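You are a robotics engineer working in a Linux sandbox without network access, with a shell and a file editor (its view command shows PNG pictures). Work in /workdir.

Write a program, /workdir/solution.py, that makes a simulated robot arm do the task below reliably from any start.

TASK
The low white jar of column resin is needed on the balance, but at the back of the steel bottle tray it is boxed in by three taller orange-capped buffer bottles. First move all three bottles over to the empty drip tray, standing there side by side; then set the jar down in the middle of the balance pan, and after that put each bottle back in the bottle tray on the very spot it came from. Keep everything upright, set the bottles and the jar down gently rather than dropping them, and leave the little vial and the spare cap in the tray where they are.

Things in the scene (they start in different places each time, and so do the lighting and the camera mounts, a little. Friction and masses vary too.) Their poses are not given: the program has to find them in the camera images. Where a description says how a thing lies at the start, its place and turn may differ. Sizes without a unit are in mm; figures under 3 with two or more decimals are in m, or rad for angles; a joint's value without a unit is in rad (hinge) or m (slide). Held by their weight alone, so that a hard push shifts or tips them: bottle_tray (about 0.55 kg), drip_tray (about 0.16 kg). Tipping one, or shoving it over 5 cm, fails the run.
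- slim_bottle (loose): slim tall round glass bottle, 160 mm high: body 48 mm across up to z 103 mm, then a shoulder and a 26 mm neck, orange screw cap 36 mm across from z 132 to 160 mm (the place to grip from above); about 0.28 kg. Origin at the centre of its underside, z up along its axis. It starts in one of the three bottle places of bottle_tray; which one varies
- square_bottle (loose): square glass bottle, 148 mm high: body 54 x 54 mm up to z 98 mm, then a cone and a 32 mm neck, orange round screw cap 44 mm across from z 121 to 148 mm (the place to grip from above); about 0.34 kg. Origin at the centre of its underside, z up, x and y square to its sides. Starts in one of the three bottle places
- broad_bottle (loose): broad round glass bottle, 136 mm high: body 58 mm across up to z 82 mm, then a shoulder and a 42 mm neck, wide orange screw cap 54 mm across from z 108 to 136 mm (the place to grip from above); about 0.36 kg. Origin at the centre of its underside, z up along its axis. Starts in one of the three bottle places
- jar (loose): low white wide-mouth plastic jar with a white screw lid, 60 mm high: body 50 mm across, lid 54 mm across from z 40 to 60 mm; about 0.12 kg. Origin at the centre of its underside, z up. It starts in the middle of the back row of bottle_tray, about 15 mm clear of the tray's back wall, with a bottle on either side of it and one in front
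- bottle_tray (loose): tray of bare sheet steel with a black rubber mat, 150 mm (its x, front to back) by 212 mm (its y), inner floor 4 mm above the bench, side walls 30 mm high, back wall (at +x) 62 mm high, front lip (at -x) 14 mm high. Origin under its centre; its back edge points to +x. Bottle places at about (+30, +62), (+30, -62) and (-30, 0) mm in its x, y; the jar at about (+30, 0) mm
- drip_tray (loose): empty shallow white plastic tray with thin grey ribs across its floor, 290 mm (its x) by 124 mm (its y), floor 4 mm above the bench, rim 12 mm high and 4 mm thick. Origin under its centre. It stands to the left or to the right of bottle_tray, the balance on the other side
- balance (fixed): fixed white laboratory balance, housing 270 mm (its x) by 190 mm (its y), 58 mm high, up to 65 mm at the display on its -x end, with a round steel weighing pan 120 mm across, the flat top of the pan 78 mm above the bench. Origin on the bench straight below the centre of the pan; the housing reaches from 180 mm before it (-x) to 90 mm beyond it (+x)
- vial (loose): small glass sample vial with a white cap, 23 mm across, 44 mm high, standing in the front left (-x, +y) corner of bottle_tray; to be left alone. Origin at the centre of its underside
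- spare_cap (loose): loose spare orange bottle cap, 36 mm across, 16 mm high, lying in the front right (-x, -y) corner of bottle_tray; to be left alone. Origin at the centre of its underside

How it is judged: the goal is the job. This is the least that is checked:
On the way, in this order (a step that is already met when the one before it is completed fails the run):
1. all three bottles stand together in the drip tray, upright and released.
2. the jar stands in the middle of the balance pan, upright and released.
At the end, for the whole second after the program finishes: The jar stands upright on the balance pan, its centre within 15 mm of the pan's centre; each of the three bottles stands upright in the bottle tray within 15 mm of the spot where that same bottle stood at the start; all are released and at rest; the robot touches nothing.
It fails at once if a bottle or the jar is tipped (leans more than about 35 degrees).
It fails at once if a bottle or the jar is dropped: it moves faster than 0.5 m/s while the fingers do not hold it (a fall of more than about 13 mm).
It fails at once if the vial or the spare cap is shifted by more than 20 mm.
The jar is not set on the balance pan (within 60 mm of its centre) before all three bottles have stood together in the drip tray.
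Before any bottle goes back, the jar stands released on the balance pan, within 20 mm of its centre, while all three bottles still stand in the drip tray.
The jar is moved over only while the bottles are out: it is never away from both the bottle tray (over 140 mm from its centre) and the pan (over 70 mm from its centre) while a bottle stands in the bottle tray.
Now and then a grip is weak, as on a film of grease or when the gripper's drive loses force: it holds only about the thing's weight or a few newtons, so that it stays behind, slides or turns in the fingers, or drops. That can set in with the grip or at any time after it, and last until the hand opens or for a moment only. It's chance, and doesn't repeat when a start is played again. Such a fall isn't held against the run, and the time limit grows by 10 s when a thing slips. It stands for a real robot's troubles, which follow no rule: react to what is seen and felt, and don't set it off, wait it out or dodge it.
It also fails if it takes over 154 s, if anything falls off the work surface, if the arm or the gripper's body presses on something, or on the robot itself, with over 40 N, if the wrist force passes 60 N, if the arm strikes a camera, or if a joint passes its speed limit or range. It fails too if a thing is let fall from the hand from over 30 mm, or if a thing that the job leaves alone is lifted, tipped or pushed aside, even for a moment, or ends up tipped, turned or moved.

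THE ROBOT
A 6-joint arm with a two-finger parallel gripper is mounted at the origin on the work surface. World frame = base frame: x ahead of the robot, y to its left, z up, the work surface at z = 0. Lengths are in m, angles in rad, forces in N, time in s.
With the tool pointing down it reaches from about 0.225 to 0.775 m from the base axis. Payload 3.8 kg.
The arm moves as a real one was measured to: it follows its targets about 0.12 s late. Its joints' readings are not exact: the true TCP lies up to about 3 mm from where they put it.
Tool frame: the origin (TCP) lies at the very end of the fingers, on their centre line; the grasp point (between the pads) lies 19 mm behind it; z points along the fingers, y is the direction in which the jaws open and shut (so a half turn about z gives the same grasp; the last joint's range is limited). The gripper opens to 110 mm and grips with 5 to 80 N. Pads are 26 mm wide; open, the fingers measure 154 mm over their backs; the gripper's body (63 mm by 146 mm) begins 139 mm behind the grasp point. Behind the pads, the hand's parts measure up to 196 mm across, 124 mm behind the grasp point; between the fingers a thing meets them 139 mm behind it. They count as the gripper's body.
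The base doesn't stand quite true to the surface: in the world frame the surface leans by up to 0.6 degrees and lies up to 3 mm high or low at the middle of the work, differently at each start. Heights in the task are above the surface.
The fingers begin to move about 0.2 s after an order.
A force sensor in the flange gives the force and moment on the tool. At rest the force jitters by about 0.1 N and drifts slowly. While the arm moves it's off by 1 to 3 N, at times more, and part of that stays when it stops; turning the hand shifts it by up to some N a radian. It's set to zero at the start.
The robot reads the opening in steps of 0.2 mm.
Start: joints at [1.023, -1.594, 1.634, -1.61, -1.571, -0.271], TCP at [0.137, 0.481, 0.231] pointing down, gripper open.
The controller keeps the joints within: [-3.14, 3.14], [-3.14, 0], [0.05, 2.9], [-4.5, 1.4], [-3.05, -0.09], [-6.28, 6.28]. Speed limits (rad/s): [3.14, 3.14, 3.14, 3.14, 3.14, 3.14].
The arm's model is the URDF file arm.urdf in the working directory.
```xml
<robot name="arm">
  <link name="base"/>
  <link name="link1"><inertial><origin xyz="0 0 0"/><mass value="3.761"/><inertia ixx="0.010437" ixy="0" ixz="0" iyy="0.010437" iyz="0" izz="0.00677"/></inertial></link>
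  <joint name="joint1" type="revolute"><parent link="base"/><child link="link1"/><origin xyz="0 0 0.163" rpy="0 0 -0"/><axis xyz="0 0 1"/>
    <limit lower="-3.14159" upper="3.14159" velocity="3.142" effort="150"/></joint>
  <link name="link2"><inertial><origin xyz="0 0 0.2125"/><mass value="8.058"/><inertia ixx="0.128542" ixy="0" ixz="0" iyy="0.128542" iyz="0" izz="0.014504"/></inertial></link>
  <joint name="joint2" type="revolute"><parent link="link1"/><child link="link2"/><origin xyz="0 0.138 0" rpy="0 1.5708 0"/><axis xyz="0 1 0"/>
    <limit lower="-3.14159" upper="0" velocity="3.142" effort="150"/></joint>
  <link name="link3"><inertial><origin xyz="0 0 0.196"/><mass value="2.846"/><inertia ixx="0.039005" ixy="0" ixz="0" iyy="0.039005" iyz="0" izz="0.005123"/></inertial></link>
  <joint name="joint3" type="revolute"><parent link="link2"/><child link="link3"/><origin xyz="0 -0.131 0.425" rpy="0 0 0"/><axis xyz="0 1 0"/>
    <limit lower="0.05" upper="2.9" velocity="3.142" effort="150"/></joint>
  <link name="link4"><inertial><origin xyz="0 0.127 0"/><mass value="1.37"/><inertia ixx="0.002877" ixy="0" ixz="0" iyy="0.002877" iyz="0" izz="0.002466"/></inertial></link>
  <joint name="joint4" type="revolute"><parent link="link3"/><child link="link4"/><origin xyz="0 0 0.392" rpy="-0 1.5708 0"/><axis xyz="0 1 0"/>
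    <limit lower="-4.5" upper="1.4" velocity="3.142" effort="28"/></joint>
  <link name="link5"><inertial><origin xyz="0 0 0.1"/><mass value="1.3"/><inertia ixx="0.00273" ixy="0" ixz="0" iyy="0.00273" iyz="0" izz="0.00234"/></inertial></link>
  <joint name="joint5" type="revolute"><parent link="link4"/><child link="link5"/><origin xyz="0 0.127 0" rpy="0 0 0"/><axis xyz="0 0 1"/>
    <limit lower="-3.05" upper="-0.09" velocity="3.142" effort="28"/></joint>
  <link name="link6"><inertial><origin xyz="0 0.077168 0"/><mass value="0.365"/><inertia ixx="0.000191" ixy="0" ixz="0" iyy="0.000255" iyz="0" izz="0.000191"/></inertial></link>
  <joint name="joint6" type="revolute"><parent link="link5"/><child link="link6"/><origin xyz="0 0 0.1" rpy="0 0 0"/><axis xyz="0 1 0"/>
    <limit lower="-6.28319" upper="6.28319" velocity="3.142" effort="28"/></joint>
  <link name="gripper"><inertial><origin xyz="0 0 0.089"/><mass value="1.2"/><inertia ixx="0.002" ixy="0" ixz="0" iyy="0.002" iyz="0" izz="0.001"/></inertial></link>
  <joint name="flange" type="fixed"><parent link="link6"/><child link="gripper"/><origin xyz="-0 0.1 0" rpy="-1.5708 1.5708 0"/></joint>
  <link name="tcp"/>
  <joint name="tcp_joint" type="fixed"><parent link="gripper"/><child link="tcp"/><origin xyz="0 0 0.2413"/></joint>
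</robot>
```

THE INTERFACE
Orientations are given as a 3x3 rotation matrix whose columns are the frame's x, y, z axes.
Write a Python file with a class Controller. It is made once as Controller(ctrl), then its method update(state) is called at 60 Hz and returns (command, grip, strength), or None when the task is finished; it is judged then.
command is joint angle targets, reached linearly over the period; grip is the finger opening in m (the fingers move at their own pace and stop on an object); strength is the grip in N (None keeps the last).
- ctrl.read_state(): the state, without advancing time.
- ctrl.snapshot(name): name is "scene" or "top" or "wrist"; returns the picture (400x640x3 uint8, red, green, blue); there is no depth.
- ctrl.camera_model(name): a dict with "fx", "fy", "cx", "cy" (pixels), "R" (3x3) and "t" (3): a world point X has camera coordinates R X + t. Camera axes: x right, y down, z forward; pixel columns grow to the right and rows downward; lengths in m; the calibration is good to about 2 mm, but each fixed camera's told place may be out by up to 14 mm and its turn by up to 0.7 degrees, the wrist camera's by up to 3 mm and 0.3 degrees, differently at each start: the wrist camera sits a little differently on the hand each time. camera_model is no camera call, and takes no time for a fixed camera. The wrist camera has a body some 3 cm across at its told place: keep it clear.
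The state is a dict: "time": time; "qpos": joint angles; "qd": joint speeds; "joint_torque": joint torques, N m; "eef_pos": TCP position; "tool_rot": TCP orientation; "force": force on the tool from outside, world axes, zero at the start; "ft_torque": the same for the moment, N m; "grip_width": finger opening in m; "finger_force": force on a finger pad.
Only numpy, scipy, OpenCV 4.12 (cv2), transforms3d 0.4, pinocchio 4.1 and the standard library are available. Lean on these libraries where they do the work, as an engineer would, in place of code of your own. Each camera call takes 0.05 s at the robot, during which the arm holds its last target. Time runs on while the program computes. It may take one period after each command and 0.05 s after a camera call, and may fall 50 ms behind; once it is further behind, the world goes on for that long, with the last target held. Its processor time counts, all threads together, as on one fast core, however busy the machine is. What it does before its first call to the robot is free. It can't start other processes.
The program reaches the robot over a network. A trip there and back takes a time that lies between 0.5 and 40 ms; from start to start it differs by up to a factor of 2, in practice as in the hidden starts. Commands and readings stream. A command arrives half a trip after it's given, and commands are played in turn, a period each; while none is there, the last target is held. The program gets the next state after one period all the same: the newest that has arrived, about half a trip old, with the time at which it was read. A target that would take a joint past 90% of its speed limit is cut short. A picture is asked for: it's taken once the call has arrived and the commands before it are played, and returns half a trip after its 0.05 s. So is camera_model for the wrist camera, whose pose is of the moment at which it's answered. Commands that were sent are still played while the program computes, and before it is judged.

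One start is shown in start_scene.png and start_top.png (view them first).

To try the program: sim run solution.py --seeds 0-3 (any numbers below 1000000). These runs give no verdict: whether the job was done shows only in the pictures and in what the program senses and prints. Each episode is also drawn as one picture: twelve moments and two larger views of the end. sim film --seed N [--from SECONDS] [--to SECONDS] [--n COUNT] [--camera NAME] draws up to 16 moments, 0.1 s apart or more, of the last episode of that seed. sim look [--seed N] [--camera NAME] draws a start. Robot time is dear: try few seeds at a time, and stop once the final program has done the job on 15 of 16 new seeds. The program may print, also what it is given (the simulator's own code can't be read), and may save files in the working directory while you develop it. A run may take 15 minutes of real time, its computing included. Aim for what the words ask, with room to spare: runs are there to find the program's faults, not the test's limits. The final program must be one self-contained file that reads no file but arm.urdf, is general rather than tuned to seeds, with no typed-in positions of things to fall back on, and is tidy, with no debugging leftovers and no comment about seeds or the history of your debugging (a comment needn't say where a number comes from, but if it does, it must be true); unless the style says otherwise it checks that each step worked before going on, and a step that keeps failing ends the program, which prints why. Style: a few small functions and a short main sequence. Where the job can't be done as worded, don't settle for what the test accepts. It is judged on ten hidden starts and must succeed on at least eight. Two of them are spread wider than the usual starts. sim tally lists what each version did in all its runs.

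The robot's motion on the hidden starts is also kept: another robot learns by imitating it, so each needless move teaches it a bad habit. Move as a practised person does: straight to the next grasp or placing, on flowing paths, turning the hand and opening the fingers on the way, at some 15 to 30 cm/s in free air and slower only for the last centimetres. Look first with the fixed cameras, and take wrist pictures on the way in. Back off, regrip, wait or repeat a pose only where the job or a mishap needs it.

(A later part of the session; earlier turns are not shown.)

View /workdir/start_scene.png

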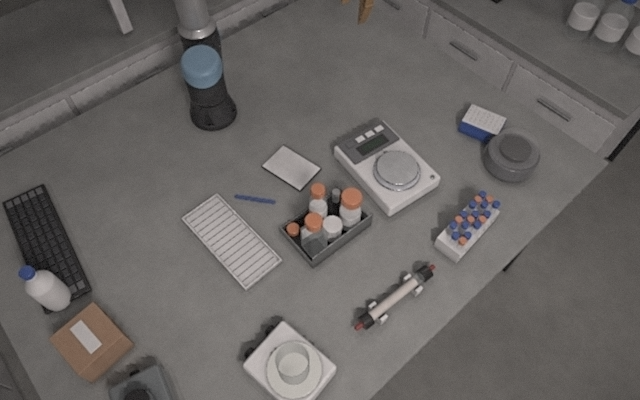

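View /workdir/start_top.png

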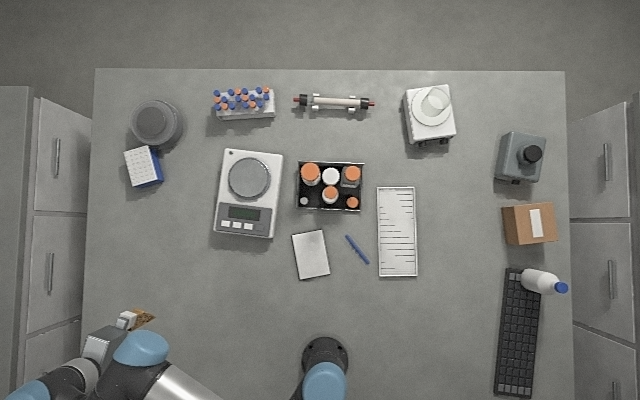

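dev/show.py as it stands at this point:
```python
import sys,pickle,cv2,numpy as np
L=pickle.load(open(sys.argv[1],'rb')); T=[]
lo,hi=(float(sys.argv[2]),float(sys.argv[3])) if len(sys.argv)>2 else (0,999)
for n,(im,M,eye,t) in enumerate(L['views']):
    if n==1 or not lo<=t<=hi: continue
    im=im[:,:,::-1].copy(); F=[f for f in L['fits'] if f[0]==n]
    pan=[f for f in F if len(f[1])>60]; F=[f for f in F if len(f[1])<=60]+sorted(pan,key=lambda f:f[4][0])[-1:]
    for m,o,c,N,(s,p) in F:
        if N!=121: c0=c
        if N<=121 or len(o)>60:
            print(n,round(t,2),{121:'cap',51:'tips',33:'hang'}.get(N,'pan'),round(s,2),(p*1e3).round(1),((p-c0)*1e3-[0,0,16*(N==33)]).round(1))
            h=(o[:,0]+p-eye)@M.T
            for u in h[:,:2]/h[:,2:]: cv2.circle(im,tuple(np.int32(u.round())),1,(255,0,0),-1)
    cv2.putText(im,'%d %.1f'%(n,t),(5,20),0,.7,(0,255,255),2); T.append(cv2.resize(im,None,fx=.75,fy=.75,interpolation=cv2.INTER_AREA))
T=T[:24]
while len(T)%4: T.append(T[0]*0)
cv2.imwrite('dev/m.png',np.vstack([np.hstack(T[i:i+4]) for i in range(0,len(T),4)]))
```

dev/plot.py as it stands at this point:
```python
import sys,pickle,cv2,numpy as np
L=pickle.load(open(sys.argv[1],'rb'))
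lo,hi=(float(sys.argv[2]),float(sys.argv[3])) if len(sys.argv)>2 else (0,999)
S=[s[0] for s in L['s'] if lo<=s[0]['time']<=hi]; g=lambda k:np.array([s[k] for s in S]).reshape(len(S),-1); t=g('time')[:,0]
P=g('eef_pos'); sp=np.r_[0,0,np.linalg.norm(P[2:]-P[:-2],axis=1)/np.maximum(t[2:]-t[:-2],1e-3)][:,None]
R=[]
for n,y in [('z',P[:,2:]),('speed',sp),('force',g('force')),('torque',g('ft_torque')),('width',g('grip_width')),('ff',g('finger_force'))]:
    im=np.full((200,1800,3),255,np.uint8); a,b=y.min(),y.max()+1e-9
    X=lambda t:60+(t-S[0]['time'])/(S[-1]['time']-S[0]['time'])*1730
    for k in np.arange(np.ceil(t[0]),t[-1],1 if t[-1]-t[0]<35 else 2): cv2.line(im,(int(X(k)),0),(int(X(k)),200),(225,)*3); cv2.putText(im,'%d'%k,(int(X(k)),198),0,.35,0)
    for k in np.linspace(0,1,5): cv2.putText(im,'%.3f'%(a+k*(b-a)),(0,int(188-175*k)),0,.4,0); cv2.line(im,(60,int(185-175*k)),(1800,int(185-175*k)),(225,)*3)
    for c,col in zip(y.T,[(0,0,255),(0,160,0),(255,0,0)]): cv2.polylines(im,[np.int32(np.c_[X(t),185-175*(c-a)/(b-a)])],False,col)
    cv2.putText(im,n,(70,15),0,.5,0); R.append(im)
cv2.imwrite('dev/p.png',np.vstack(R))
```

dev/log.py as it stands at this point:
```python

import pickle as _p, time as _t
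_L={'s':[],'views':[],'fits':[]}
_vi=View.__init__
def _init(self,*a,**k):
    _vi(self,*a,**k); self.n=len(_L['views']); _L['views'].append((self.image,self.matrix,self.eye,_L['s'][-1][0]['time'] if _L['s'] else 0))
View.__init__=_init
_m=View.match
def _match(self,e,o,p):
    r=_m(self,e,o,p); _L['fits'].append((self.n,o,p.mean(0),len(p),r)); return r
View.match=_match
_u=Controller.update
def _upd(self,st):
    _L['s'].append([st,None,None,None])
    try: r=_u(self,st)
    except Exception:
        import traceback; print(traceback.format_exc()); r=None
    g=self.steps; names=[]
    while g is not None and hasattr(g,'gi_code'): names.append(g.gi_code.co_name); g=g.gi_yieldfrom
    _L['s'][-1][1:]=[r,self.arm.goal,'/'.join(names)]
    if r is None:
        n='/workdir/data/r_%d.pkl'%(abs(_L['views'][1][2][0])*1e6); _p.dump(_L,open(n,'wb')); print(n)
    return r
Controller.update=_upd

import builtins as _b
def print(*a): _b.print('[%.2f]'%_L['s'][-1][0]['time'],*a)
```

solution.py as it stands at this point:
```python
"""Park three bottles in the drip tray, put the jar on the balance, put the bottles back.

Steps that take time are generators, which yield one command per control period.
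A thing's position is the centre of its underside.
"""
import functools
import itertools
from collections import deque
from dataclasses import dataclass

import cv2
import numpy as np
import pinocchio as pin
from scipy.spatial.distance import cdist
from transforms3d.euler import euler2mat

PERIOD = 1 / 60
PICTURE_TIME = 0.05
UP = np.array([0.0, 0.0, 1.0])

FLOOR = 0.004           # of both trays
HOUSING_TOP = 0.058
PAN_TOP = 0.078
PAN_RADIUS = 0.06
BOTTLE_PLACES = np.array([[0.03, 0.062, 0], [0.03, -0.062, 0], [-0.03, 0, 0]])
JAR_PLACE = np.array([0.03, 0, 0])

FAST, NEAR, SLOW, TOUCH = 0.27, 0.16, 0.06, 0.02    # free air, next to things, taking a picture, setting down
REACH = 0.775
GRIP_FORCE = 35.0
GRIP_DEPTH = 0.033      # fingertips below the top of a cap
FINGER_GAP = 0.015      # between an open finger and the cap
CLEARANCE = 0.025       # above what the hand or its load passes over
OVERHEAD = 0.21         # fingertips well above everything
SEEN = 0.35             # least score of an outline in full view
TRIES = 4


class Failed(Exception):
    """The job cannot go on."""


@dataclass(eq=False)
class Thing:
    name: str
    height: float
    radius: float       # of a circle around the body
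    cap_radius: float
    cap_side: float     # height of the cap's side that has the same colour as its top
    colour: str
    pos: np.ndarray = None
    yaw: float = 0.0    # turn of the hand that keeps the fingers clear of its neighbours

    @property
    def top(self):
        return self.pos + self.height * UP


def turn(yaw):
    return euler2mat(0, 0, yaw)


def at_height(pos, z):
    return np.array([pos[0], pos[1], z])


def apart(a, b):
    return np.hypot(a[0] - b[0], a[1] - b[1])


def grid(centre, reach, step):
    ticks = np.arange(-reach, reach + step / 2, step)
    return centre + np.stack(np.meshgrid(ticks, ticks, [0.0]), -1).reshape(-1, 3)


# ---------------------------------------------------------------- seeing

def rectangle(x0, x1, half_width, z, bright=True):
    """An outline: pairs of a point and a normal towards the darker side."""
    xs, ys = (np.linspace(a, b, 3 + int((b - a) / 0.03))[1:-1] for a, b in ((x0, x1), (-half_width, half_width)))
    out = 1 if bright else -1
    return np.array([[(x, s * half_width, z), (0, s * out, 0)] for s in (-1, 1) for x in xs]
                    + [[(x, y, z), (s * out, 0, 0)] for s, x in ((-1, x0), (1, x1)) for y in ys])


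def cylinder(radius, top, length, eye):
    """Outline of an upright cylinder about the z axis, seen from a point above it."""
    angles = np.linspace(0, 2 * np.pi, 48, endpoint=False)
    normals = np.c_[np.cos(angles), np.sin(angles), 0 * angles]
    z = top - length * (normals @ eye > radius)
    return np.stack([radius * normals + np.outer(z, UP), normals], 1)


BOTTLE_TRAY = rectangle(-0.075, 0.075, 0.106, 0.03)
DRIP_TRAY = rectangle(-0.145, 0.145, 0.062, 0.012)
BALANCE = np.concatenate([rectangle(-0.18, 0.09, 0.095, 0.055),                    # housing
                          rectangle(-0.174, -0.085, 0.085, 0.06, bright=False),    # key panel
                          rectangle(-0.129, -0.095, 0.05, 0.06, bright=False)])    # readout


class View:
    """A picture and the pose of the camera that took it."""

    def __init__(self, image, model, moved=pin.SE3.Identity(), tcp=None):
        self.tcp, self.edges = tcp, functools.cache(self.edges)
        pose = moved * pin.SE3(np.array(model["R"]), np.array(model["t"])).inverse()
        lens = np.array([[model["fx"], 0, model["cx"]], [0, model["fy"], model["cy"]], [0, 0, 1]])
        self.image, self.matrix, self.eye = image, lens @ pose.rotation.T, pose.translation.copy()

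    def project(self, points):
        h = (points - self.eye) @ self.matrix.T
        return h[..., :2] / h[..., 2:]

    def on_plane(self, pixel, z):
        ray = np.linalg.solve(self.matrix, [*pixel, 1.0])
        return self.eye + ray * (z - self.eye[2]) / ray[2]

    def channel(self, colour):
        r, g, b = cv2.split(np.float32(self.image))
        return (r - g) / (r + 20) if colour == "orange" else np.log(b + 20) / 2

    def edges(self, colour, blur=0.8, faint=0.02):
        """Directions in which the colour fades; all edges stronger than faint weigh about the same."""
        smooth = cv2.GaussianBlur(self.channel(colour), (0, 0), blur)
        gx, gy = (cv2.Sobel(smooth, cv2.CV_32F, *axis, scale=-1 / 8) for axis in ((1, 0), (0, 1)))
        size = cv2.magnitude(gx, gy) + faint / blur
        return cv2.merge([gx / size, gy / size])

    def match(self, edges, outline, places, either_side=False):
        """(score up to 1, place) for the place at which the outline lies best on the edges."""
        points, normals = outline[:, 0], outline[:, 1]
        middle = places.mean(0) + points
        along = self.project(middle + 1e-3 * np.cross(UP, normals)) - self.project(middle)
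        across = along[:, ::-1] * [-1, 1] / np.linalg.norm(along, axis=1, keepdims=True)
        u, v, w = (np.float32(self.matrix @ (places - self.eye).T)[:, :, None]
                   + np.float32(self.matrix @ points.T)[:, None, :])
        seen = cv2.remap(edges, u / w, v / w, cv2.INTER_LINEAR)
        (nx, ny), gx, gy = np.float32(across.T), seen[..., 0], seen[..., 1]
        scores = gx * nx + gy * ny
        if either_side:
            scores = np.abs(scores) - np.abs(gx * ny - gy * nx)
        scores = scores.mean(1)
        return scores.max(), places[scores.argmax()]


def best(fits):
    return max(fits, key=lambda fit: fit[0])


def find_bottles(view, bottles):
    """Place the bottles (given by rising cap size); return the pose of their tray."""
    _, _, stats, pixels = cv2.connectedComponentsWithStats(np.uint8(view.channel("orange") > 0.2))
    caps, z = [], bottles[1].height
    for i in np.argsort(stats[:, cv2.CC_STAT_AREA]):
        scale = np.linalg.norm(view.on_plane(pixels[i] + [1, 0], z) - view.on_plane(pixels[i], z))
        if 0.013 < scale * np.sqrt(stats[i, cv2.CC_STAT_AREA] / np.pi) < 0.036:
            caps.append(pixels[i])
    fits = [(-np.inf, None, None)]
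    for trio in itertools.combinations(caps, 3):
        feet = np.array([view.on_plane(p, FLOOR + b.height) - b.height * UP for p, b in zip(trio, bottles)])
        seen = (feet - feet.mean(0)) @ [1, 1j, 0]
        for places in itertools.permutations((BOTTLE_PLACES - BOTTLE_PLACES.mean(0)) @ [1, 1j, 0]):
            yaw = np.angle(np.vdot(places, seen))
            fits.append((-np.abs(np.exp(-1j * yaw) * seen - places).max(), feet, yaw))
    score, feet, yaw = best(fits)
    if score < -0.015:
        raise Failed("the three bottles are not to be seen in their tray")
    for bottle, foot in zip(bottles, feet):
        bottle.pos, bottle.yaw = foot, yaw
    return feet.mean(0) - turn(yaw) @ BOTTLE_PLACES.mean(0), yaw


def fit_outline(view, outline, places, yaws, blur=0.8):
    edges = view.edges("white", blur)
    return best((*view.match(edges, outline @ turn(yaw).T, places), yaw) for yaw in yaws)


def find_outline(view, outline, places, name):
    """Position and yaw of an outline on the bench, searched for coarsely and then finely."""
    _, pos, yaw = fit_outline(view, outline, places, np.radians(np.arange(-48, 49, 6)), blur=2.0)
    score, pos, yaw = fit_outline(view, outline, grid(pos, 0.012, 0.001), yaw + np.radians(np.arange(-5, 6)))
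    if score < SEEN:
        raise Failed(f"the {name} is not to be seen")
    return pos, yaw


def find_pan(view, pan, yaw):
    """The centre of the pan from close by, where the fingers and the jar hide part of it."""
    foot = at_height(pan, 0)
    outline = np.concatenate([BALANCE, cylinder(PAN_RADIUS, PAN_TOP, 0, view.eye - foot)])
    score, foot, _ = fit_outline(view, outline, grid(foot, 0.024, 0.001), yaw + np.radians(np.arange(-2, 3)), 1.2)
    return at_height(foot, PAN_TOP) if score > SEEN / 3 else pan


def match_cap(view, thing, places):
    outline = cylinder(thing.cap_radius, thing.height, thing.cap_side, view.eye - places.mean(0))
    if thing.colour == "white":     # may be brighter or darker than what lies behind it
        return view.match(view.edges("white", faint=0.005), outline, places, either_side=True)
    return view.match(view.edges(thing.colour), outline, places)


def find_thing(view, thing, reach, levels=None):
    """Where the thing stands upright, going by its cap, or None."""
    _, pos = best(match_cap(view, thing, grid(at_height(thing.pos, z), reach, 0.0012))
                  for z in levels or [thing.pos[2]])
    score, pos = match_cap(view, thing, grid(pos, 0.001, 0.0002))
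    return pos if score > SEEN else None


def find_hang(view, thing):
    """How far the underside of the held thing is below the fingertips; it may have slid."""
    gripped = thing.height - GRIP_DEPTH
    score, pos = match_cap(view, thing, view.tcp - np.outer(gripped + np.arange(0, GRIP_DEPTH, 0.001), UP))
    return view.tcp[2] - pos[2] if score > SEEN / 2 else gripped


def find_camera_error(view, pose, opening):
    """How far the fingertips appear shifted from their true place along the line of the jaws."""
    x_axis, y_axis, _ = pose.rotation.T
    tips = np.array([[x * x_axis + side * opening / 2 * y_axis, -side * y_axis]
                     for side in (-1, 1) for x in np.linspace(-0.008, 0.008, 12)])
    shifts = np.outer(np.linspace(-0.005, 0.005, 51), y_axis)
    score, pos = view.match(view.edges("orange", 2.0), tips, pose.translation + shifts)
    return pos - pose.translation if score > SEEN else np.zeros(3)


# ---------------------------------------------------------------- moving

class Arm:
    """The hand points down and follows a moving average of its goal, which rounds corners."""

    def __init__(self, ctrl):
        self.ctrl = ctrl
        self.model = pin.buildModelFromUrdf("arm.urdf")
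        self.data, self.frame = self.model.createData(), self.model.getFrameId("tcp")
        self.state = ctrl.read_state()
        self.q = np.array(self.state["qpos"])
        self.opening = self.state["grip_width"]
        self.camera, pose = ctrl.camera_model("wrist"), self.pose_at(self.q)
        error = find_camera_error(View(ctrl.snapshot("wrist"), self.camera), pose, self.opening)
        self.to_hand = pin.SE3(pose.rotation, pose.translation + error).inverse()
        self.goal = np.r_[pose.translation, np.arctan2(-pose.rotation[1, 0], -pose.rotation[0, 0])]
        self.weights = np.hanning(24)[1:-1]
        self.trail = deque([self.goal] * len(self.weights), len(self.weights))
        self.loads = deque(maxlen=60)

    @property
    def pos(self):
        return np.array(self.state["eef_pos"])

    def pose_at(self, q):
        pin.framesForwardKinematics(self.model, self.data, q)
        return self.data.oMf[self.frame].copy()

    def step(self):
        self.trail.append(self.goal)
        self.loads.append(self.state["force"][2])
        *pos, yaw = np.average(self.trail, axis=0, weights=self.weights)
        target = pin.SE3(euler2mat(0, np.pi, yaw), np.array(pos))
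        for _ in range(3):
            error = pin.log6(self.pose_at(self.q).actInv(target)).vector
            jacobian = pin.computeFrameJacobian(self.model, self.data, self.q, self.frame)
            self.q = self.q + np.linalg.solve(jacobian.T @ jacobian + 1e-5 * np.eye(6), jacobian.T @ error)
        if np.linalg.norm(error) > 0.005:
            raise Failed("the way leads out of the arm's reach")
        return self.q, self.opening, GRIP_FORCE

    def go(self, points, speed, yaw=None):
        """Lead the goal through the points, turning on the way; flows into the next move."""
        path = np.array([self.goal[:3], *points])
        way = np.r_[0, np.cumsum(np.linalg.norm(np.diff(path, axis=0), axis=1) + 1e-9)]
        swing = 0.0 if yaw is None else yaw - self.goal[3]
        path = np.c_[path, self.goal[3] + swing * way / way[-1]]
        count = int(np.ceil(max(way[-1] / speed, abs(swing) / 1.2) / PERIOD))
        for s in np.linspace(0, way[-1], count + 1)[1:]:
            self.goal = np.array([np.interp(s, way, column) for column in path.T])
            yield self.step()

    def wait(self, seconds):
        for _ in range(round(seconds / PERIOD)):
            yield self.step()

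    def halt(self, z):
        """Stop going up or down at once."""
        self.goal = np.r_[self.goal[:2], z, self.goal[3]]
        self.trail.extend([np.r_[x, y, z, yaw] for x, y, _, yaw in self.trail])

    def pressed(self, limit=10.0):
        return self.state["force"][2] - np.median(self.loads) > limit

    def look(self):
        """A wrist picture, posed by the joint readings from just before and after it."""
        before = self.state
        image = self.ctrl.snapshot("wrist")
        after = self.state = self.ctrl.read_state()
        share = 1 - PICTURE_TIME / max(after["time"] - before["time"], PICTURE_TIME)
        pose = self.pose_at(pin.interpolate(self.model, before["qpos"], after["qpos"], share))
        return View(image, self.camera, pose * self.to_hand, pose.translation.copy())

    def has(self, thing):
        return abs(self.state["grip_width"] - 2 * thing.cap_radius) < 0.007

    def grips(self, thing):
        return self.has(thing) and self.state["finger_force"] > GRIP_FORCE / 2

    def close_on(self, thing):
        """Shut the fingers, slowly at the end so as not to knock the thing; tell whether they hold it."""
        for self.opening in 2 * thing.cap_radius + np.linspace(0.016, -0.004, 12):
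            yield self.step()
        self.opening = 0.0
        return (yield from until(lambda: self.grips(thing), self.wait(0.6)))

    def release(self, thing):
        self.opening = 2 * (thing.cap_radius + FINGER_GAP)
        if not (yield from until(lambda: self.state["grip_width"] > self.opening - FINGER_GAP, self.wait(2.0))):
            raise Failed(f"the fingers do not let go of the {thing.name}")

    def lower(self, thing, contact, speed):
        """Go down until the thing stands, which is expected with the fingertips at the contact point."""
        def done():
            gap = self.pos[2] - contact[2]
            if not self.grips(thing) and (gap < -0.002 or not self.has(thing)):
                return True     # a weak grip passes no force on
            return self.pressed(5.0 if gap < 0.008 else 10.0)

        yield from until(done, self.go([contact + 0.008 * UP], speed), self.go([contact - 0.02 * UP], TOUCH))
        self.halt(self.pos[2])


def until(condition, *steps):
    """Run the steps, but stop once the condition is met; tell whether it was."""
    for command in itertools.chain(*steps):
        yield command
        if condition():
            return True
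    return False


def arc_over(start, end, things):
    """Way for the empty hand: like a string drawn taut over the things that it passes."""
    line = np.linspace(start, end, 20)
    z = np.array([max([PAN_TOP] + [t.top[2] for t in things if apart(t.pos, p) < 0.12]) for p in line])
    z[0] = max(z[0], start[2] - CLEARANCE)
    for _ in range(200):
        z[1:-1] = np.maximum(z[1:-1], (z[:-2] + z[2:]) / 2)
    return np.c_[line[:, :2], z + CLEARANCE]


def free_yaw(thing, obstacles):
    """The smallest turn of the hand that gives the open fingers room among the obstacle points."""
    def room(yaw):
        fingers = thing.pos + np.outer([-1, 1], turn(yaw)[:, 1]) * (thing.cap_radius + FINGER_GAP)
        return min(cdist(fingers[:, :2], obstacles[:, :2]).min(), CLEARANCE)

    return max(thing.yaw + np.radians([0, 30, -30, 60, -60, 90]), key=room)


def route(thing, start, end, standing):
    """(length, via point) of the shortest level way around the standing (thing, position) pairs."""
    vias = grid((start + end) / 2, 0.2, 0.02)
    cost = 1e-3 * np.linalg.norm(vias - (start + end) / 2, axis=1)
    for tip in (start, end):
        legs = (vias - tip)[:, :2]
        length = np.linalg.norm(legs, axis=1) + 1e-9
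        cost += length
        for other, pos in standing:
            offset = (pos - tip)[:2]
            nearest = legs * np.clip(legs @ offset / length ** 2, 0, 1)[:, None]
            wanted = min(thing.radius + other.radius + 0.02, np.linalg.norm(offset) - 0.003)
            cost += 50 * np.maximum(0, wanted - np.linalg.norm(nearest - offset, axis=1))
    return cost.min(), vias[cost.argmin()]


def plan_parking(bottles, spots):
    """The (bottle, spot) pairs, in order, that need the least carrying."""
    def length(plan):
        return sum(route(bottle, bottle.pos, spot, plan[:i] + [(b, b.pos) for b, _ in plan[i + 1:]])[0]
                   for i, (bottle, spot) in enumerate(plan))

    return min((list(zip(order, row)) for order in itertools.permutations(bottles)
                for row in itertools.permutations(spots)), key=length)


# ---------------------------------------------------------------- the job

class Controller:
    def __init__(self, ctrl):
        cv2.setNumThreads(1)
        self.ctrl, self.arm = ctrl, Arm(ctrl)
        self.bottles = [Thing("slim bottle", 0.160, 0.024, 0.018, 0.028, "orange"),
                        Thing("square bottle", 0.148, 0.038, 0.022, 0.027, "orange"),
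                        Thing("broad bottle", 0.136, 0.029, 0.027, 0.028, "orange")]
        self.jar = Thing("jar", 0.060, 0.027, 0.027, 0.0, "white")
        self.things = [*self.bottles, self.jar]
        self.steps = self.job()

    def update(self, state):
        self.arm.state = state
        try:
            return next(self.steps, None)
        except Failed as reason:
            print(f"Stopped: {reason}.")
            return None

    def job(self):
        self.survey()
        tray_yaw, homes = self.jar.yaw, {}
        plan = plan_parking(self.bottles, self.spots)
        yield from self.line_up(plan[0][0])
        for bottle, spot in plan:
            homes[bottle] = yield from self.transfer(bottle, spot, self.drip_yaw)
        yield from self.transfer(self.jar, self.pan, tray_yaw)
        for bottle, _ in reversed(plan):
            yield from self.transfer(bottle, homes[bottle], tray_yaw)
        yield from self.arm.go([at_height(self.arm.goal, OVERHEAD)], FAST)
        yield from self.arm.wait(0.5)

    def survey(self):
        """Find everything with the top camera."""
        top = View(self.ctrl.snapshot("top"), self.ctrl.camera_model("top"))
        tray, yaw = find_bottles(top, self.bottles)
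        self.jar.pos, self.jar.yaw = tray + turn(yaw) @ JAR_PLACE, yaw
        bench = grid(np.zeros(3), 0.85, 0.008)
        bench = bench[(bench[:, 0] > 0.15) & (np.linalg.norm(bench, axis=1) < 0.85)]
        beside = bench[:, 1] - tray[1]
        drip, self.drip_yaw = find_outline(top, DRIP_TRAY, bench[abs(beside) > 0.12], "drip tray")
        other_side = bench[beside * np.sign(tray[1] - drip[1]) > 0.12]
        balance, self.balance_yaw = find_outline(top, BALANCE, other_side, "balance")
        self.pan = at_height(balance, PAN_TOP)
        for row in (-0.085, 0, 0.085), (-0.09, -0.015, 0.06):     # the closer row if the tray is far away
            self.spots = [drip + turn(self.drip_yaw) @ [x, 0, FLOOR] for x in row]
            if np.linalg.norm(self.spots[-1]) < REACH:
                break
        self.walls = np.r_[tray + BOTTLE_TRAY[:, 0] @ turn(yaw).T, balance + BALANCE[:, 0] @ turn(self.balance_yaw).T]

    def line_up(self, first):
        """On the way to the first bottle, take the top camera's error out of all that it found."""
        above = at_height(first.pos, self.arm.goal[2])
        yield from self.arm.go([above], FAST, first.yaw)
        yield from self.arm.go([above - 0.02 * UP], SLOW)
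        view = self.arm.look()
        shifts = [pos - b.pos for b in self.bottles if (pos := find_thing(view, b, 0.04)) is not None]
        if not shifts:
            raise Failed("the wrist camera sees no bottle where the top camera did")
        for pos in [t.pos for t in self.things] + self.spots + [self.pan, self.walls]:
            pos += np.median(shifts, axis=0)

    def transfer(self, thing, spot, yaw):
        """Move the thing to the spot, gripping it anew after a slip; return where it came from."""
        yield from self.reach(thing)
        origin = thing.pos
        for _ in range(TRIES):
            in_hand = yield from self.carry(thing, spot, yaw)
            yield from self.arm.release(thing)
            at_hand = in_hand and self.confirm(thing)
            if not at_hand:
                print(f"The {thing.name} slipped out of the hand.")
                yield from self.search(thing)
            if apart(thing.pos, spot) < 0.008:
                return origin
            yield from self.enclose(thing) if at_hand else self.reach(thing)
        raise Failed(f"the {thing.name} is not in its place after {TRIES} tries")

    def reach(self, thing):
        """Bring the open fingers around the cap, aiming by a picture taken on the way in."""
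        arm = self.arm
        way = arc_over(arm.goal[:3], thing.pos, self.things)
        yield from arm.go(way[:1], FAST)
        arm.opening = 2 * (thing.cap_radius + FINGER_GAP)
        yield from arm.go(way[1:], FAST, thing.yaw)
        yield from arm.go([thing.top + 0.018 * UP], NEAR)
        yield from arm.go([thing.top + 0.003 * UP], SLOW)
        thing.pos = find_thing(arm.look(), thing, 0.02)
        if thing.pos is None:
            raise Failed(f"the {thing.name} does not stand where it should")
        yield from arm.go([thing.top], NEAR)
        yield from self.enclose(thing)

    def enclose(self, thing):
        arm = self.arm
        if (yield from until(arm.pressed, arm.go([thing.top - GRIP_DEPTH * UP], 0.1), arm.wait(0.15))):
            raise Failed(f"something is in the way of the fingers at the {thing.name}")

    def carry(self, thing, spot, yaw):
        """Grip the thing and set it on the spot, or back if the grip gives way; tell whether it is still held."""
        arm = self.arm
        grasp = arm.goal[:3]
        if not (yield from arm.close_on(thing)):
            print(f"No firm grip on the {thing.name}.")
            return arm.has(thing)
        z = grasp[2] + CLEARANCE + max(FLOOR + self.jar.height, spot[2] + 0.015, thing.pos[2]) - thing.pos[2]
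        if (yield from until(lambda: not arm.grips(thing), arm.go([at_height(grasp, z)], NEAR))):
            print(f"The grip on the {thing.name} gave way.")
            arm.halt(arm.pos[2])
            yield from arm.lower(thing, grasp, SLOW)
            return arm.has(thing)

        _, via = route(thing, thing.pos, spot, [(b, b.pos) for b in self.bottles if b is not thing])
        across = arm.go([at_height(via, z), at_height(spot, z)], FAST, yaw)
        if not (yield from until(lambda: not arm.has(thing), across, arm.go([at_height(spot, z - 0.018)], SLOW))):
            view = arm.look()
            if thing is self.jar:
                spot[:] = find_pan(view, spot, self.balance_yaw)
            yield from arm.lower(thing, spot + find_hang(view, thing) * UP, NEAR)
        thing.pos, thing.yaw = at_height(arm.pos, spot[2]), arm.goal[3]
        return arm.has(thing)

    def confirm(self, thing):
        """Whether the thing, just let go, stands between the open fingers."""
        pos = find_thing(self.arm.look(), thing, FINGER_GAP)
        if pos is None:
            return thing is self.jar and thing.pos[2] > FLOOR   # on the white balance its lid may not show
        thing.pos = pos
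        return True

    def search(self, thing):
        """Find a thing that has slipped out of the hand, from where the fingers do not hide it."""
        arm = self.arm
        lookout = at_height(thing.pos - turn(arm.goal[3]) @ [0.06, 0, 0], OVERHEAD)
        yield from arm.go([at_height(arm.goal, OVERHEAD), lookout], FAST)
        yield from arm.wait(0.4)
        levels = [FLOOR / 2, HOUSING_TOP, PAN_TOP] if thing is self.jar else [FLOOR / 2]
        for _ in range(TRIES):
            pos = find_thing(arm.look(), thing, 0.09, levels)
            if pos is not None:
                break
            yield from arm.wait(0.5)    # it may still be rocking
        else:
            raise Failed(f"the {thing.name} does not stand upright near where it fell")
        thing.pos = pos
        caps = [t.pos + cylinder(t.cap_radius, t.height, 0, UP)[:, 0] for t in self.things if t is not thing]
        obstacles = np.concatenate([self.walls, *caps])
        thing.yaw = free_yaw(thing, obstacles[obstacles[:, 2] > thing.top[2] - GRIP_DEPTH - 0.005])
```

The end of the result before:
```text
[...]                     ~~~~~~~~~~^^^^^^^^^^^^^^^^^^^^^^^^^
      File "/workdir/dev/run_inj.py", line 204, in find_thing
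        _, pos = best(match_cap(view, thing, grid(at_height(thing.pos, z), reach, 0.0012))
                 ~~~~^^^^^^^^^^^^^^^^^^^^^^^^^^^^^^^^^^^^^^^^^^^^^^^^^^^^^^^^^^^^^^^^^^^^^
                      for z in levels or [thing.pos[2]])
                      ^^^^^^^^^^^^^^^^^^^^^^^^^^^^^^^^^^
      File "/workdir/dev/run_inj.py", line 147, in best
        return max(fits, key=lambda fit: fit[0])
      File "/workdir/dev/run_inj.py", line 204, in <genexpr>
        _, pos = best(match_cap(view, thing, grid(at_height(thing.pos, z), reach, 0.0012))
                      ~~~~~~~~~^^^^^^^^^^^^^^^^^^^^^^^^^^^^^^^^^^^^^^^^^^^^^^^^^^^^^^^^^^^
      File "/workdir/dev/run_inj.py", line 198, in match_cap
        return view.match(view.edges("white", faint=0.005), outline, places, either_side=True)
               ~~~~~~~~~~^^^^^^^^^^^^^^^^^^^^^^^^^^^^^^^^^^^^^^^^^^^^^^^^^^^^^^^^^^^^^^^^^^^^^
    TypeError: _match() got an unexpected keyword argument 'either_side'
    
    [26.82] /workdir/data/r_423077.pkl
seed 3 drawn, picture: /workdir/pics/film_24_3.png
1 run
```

```bash
cd /workdir; sed -i 's/def _match(self,e,o,p):/def _match(self,e,o,p,**k):/; s/_m(self,e,o,p);/_m(self,e,o,p,**k);/' dev/log.py
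sed -i 's/thing.pos\[2\] > FLOOR   #/thing.pos[2] >= HOUSING_TOP   #/' solution.py
cat > dev/inj.sh <<'E'
(cat solution.py dev/log.py; sed "s/EVENTS/$1/" dev/inject.py) > dev/run_inj.py; sim run dev/run_inj.py --seeds $2
E
sh dev/inj.sh "[(1,.25,.7,'open'),(3,1.0,9,'weak'),(5,.1,.7,'open'),(7,.3,9,'weak'),(9,1.0,.3,'open')]" 5
sh dev/inj.sh "[(4,1.2,.3,'open'),(6,1.0,.3,'open')]" 3
```

```text
seed 5: ran (57.56 s, 0.24 s of it while the program computed)
  peaks (forces smoothed over 0.04 s; joint_speed as a share of its limit): {'wrist_N': 13.94, 'joint_speed': 0.21}
  printed:
    [5.14] The grip on the broad bottle gave way.
    [30.58] The grip on the jar gave way.
    [40.81] The grip on the slim bottle gave way.
    [53.09] The square bottle slipped out of the hand.
    [56.17] Stopped: the square bottle does not stand upright near where it fell.
    [56.17] /workdir/data/r_418819.pkl
seed 5 drawn, picture: /workdir/pics/film_25_5.png
1 run
seed 3: ran (48.09 s, 0.3 s of it while the program computed)
  peaks (forces smoothed over 0.04 s; joint_speed as a share of its limit): {'wrist_N': 10.61, 'joint_speed': 0.49}
  printed:
    [29.97] The jar slipped out of the hand.
    [43.62] The broad bottle slipped out of the hand.
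    [46.72] Stopped: the broad bottle does not stand upright near where it fell.
    [46.72] /workdir/data/r_423077.pkl
seed 3 drawn, picture: /workdir/pics/film_26_3.png
1 run
```

```bash
cd /workdir; python3 dev/show.py data/r_423077.pkl 26 50; python3 dev/plot.py data/r_418819.pkl; sim film --seed 5 --from 52.4 --to 53.9 --n 12 --camera scene
```

View /workdir/dev/m.png

View /workdir/dev/p.png

View /workdir/pics/film_25_5.png

```text
12 26.82 cap 0.68 [582.6  51.3   4. ] [ 3.6  2.2 -0. ]
13 30.98 cap 0.67 [510.4 194.6   2. ] [ 18.2 -31.  -76. ]
14 32.42 cap 0.49 [510.8 190.6   2. ] [ 0.6 -3.8  0. ]
15 35.48 hang 0.41 [390.5 420.4 111.9] [-0. -0. -3.]
15 35.48 pan 0.2 [390.2 425.4   0. ] [ 3. -1.  0.]
16 36.65 cap 0.47 [391.5 426.8  78. ] [ 1.4  1.4 -0. ]
17 40.63 cap 0.66 [ 513.2 -439.2    4. ] [0.  0.4 0. ]
18 44.5 cap 0.14 [ 527.7 -144.3    2. ] [-0.8 90.  -0. ]
19 45.06 cap 0.14 [ 527.5 -144.3    2. ] [-1. 90. -0.]
20 45.61 cap 0.13 [ 526.9 -143.9    2. ] [-1.6 90.4 -0. ]
21 46.16 cap 0.13 [ 526.7 -144.9    2. ] [-1.8 89.4 -0. ]
picture: /workdir/pics/part_0_5.png
```

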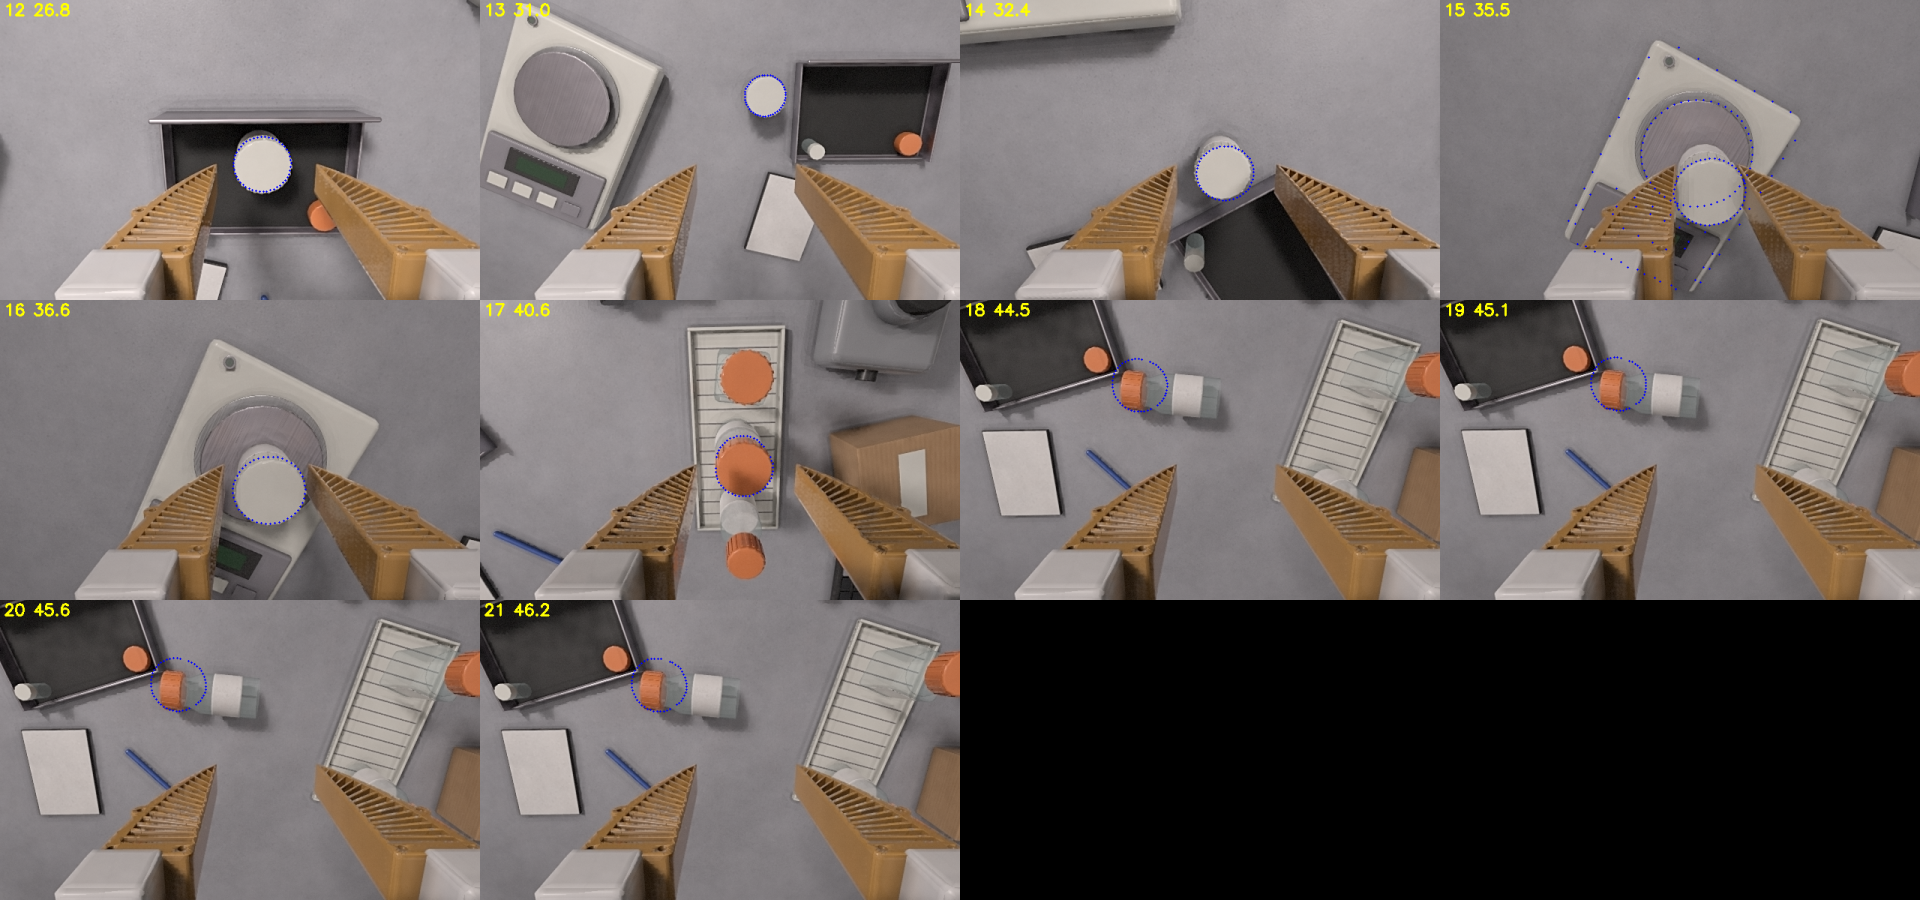

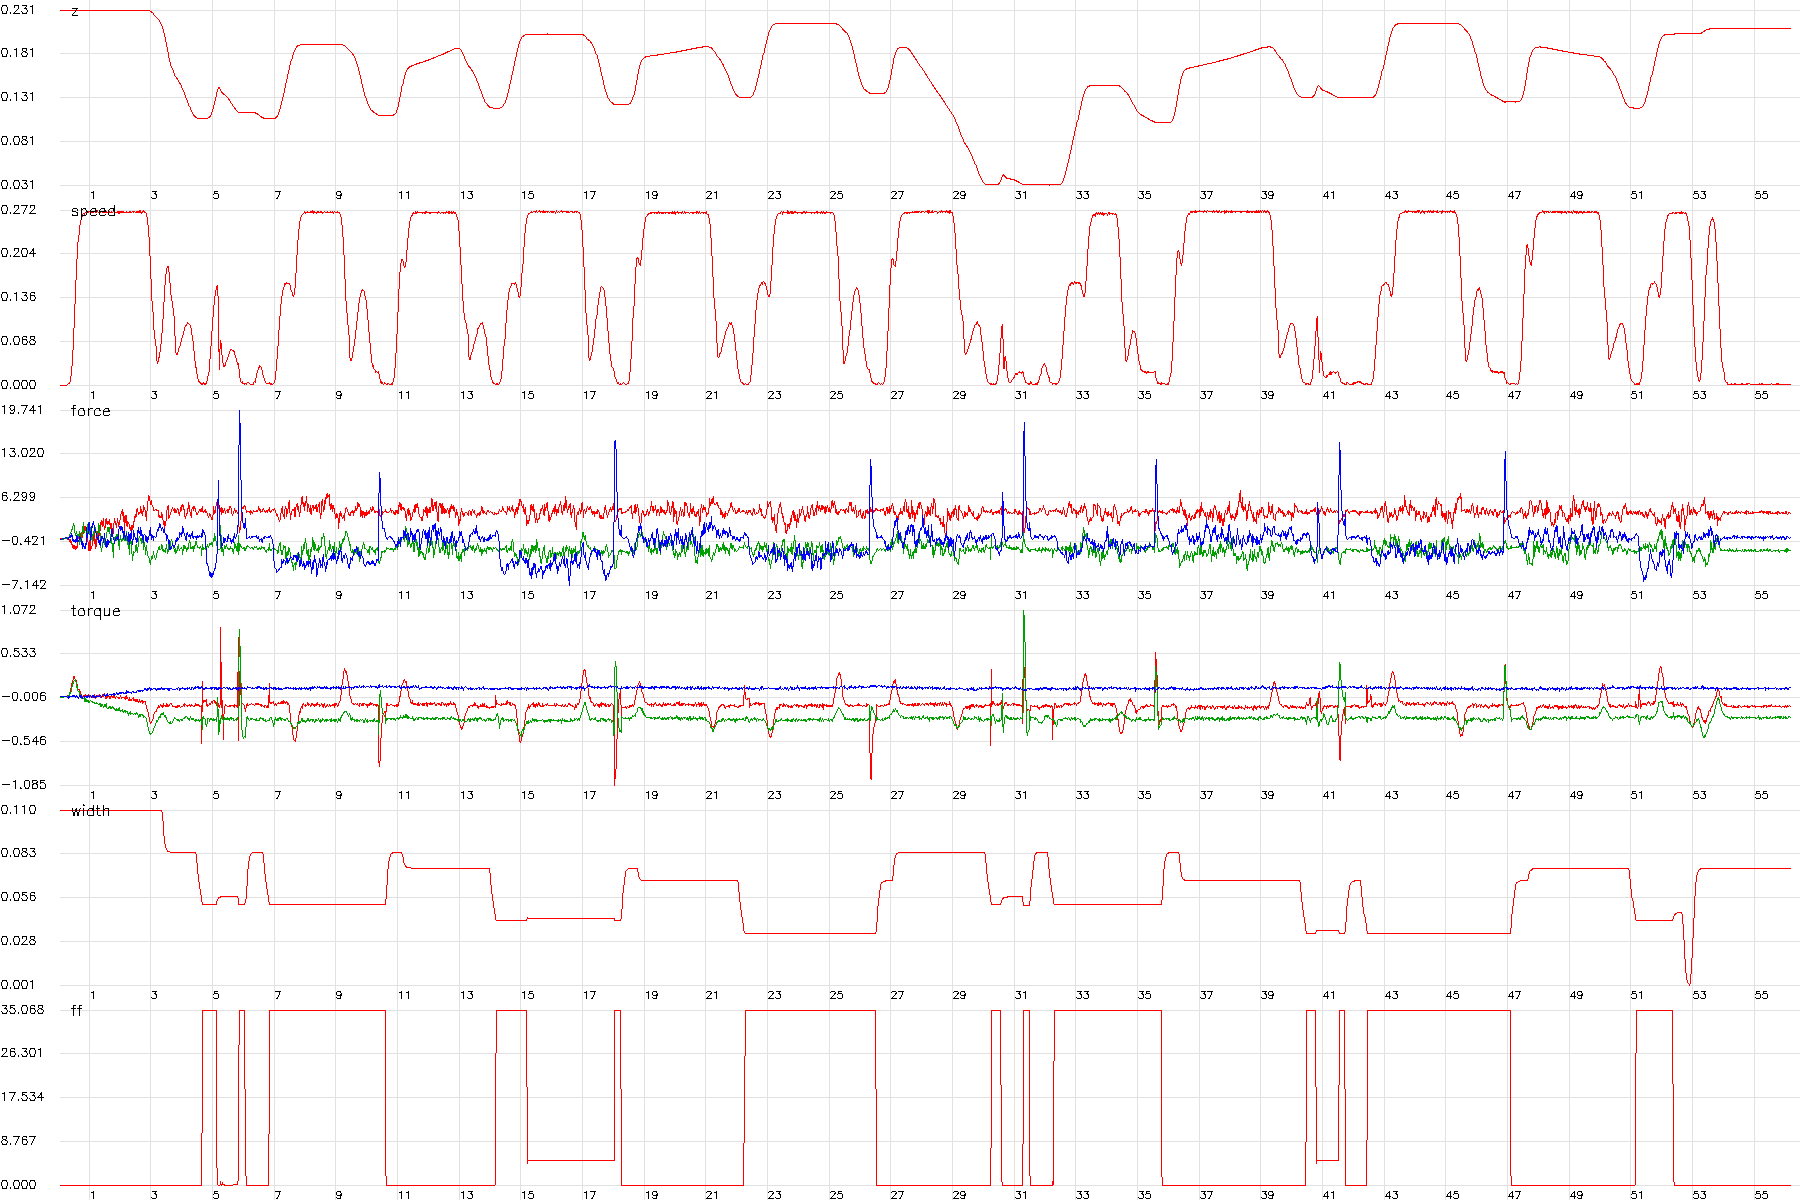

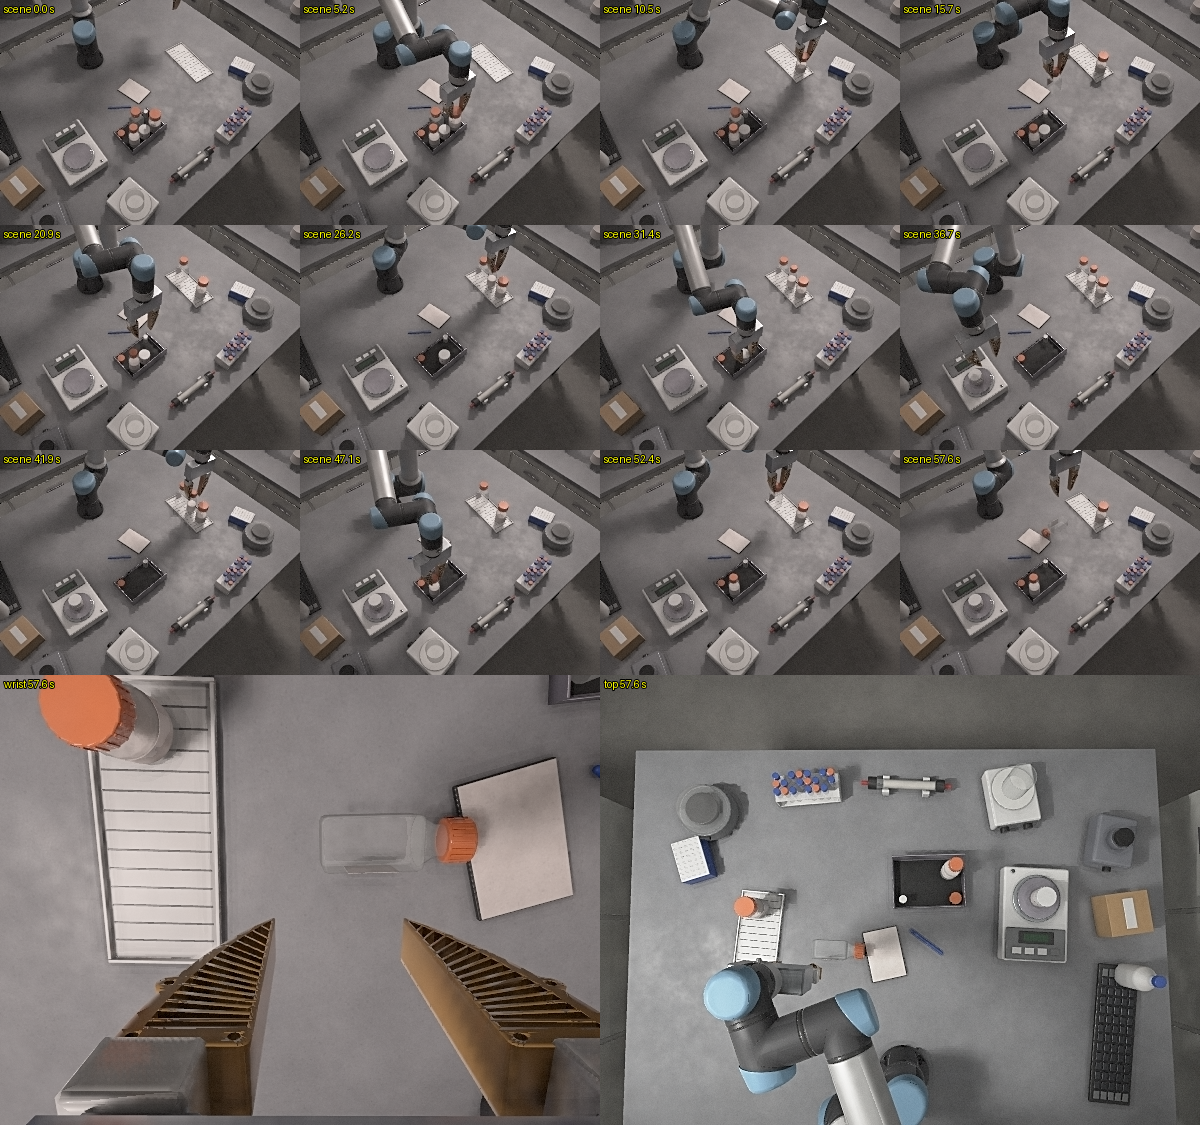

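```bash
cd /workdir; python3 - <<'E'
s=open('solution.py').read()
def rep(a,b):
    global s
    assert s.count(a)==1,a
    s=s.replace(a,b)
a=s.index('FAST, NEAR, SLOW'); b=s.index('REACH =')
s=s[:a]+'''FAST = 0.27             # speeds: the empty hand in free air
STEADY = 0.18           # with a load, or close to things
SLOW = 0.06             # while taking a picture
TOUCH = 0.02            # feeling for the ground
'''+s[b:]
s=s.replace('NEAR','STEADY')
rep('at_height(spot, z)], FAST, yaw)','at_height(spot, z)], STEADY, yaw)')
rep('''            arm.halt(arm.pos[2])
''','''            arm.halt(arm.pos[2])
            yield from arm.wait(0.2)    # the jolt of braking would feel like the ground
''')
open('solution.py','w').write(s)
E
sh dev/inj.sh "[(1,1.6,.15,'open'),(3,1.7,.15,'open'),(5,2.3,.15,'open')]" 5
sh dev/inj.sh "[(1,2.0,.15,'open'),(3,1.5,.035,'open'),(5,2.9,.15,'open'),(7,1.2,.15,'open')]" 3
```

```text
seed 5: stopped at 0.06 s: the program stopped with an error, or used up its computing time (0.06 s)
  peaks (forces smoothed over 0.04 s; joint_speed as a share of its limit): {'wrist_N': 0.02, 'joint_speed': 0.0}
  printed:
    Traceback (most recent call last):
      File "/workdir/dev/run_inj.py", line 392, in __init__
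        self.ctrl, self.arm = ctrl, Arm(ctrl)
                                    ~~~^^^^^^
      File "/workdir/dev/run_inj.py", line 243, in __init__
        error = find_camera_error(View(ctrl.snapshot("wrist"), self.camera), pose, self.opening)
      File "/workdir/dev/run_inj.py", line 226, in find_camera_error
        score, pos = view.match(view.edges("orange", 2.0), tips, pose.translation + shifts)
                     ~~~~~~~~~~^^^^^^^^^^^^^^^^^^^^^^^^^^^^^^^^^^^^^^^^^^^^^^^^^^^^^^^^^^^^
      File "/workdir/dev/run_inj.py", line 547, in _match
        r=_m(self,e,o,p,**k); _L['fits'].append((self.n,o,p.mean(0),len(p),r)); return r
      File "/workdir/dev/run_inj.py", line 140, in match
        seen = cv2.remap(edges, u / w, v / w, cv2.INTER_LISTEADY)
                                              ^^^^^^^^^^^^^^^^^^
    AttributeError: module 'cv2' has no attribute 'INTER_LISTEADY'
1 run
seed 3: stopped at 0.06 s: the program stopped with an error, or used up its computing time (0.06 s)
  peaks (forces smoothed over 0.04 s; joint_speed as a share of its limit): {'wrist_N': 0.02, 'joint_speed': 0.0}
  printed:
    Traceback (most recent call last):
      File "/workdir/dev/run_inj.py", line 392, in __init__
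        self.ctrl, self.arm = ctrl, Arm(ctrl)
                                    ~~~^^^^^^
      File "/workdir/dev/run_inj.py", line 243, in __init__
        error = find_camera_error(View(ctrl.snapshot("wrist"), self.camera), pose, self.opening)
      File "/workdir/dev/run_inj.py", line 226, in find_camera_error
        score, pos = view.match(view.edges("orange", 2.0), tips, pose.translation + shifts)
                     ~~~~~~~~~~^^^^^^^^^^^^^^^^^^^^^^^^^^^^^^^^^^^^^^^^^^^^^^^^^^^^^^^^^^^^
      File "/workdir/dev/run_inj.py", line 547, in _match
        r=_m(self,e,o,p,**k); _L['fits'].append((self.n,o,p.mean(0),len(p),r)); return r
      File "/workdir/dev/run_inj.py", line 140, in match
        seen = cv2.remap(edges, u / w, v / w, cv2.INTER_LISTEADY)
                                              ^^^^^^^^^^^^^^^^^^
    AttributeError: module 'cv2' has no attribute 'INTER_LISTEADY'
1 run
```

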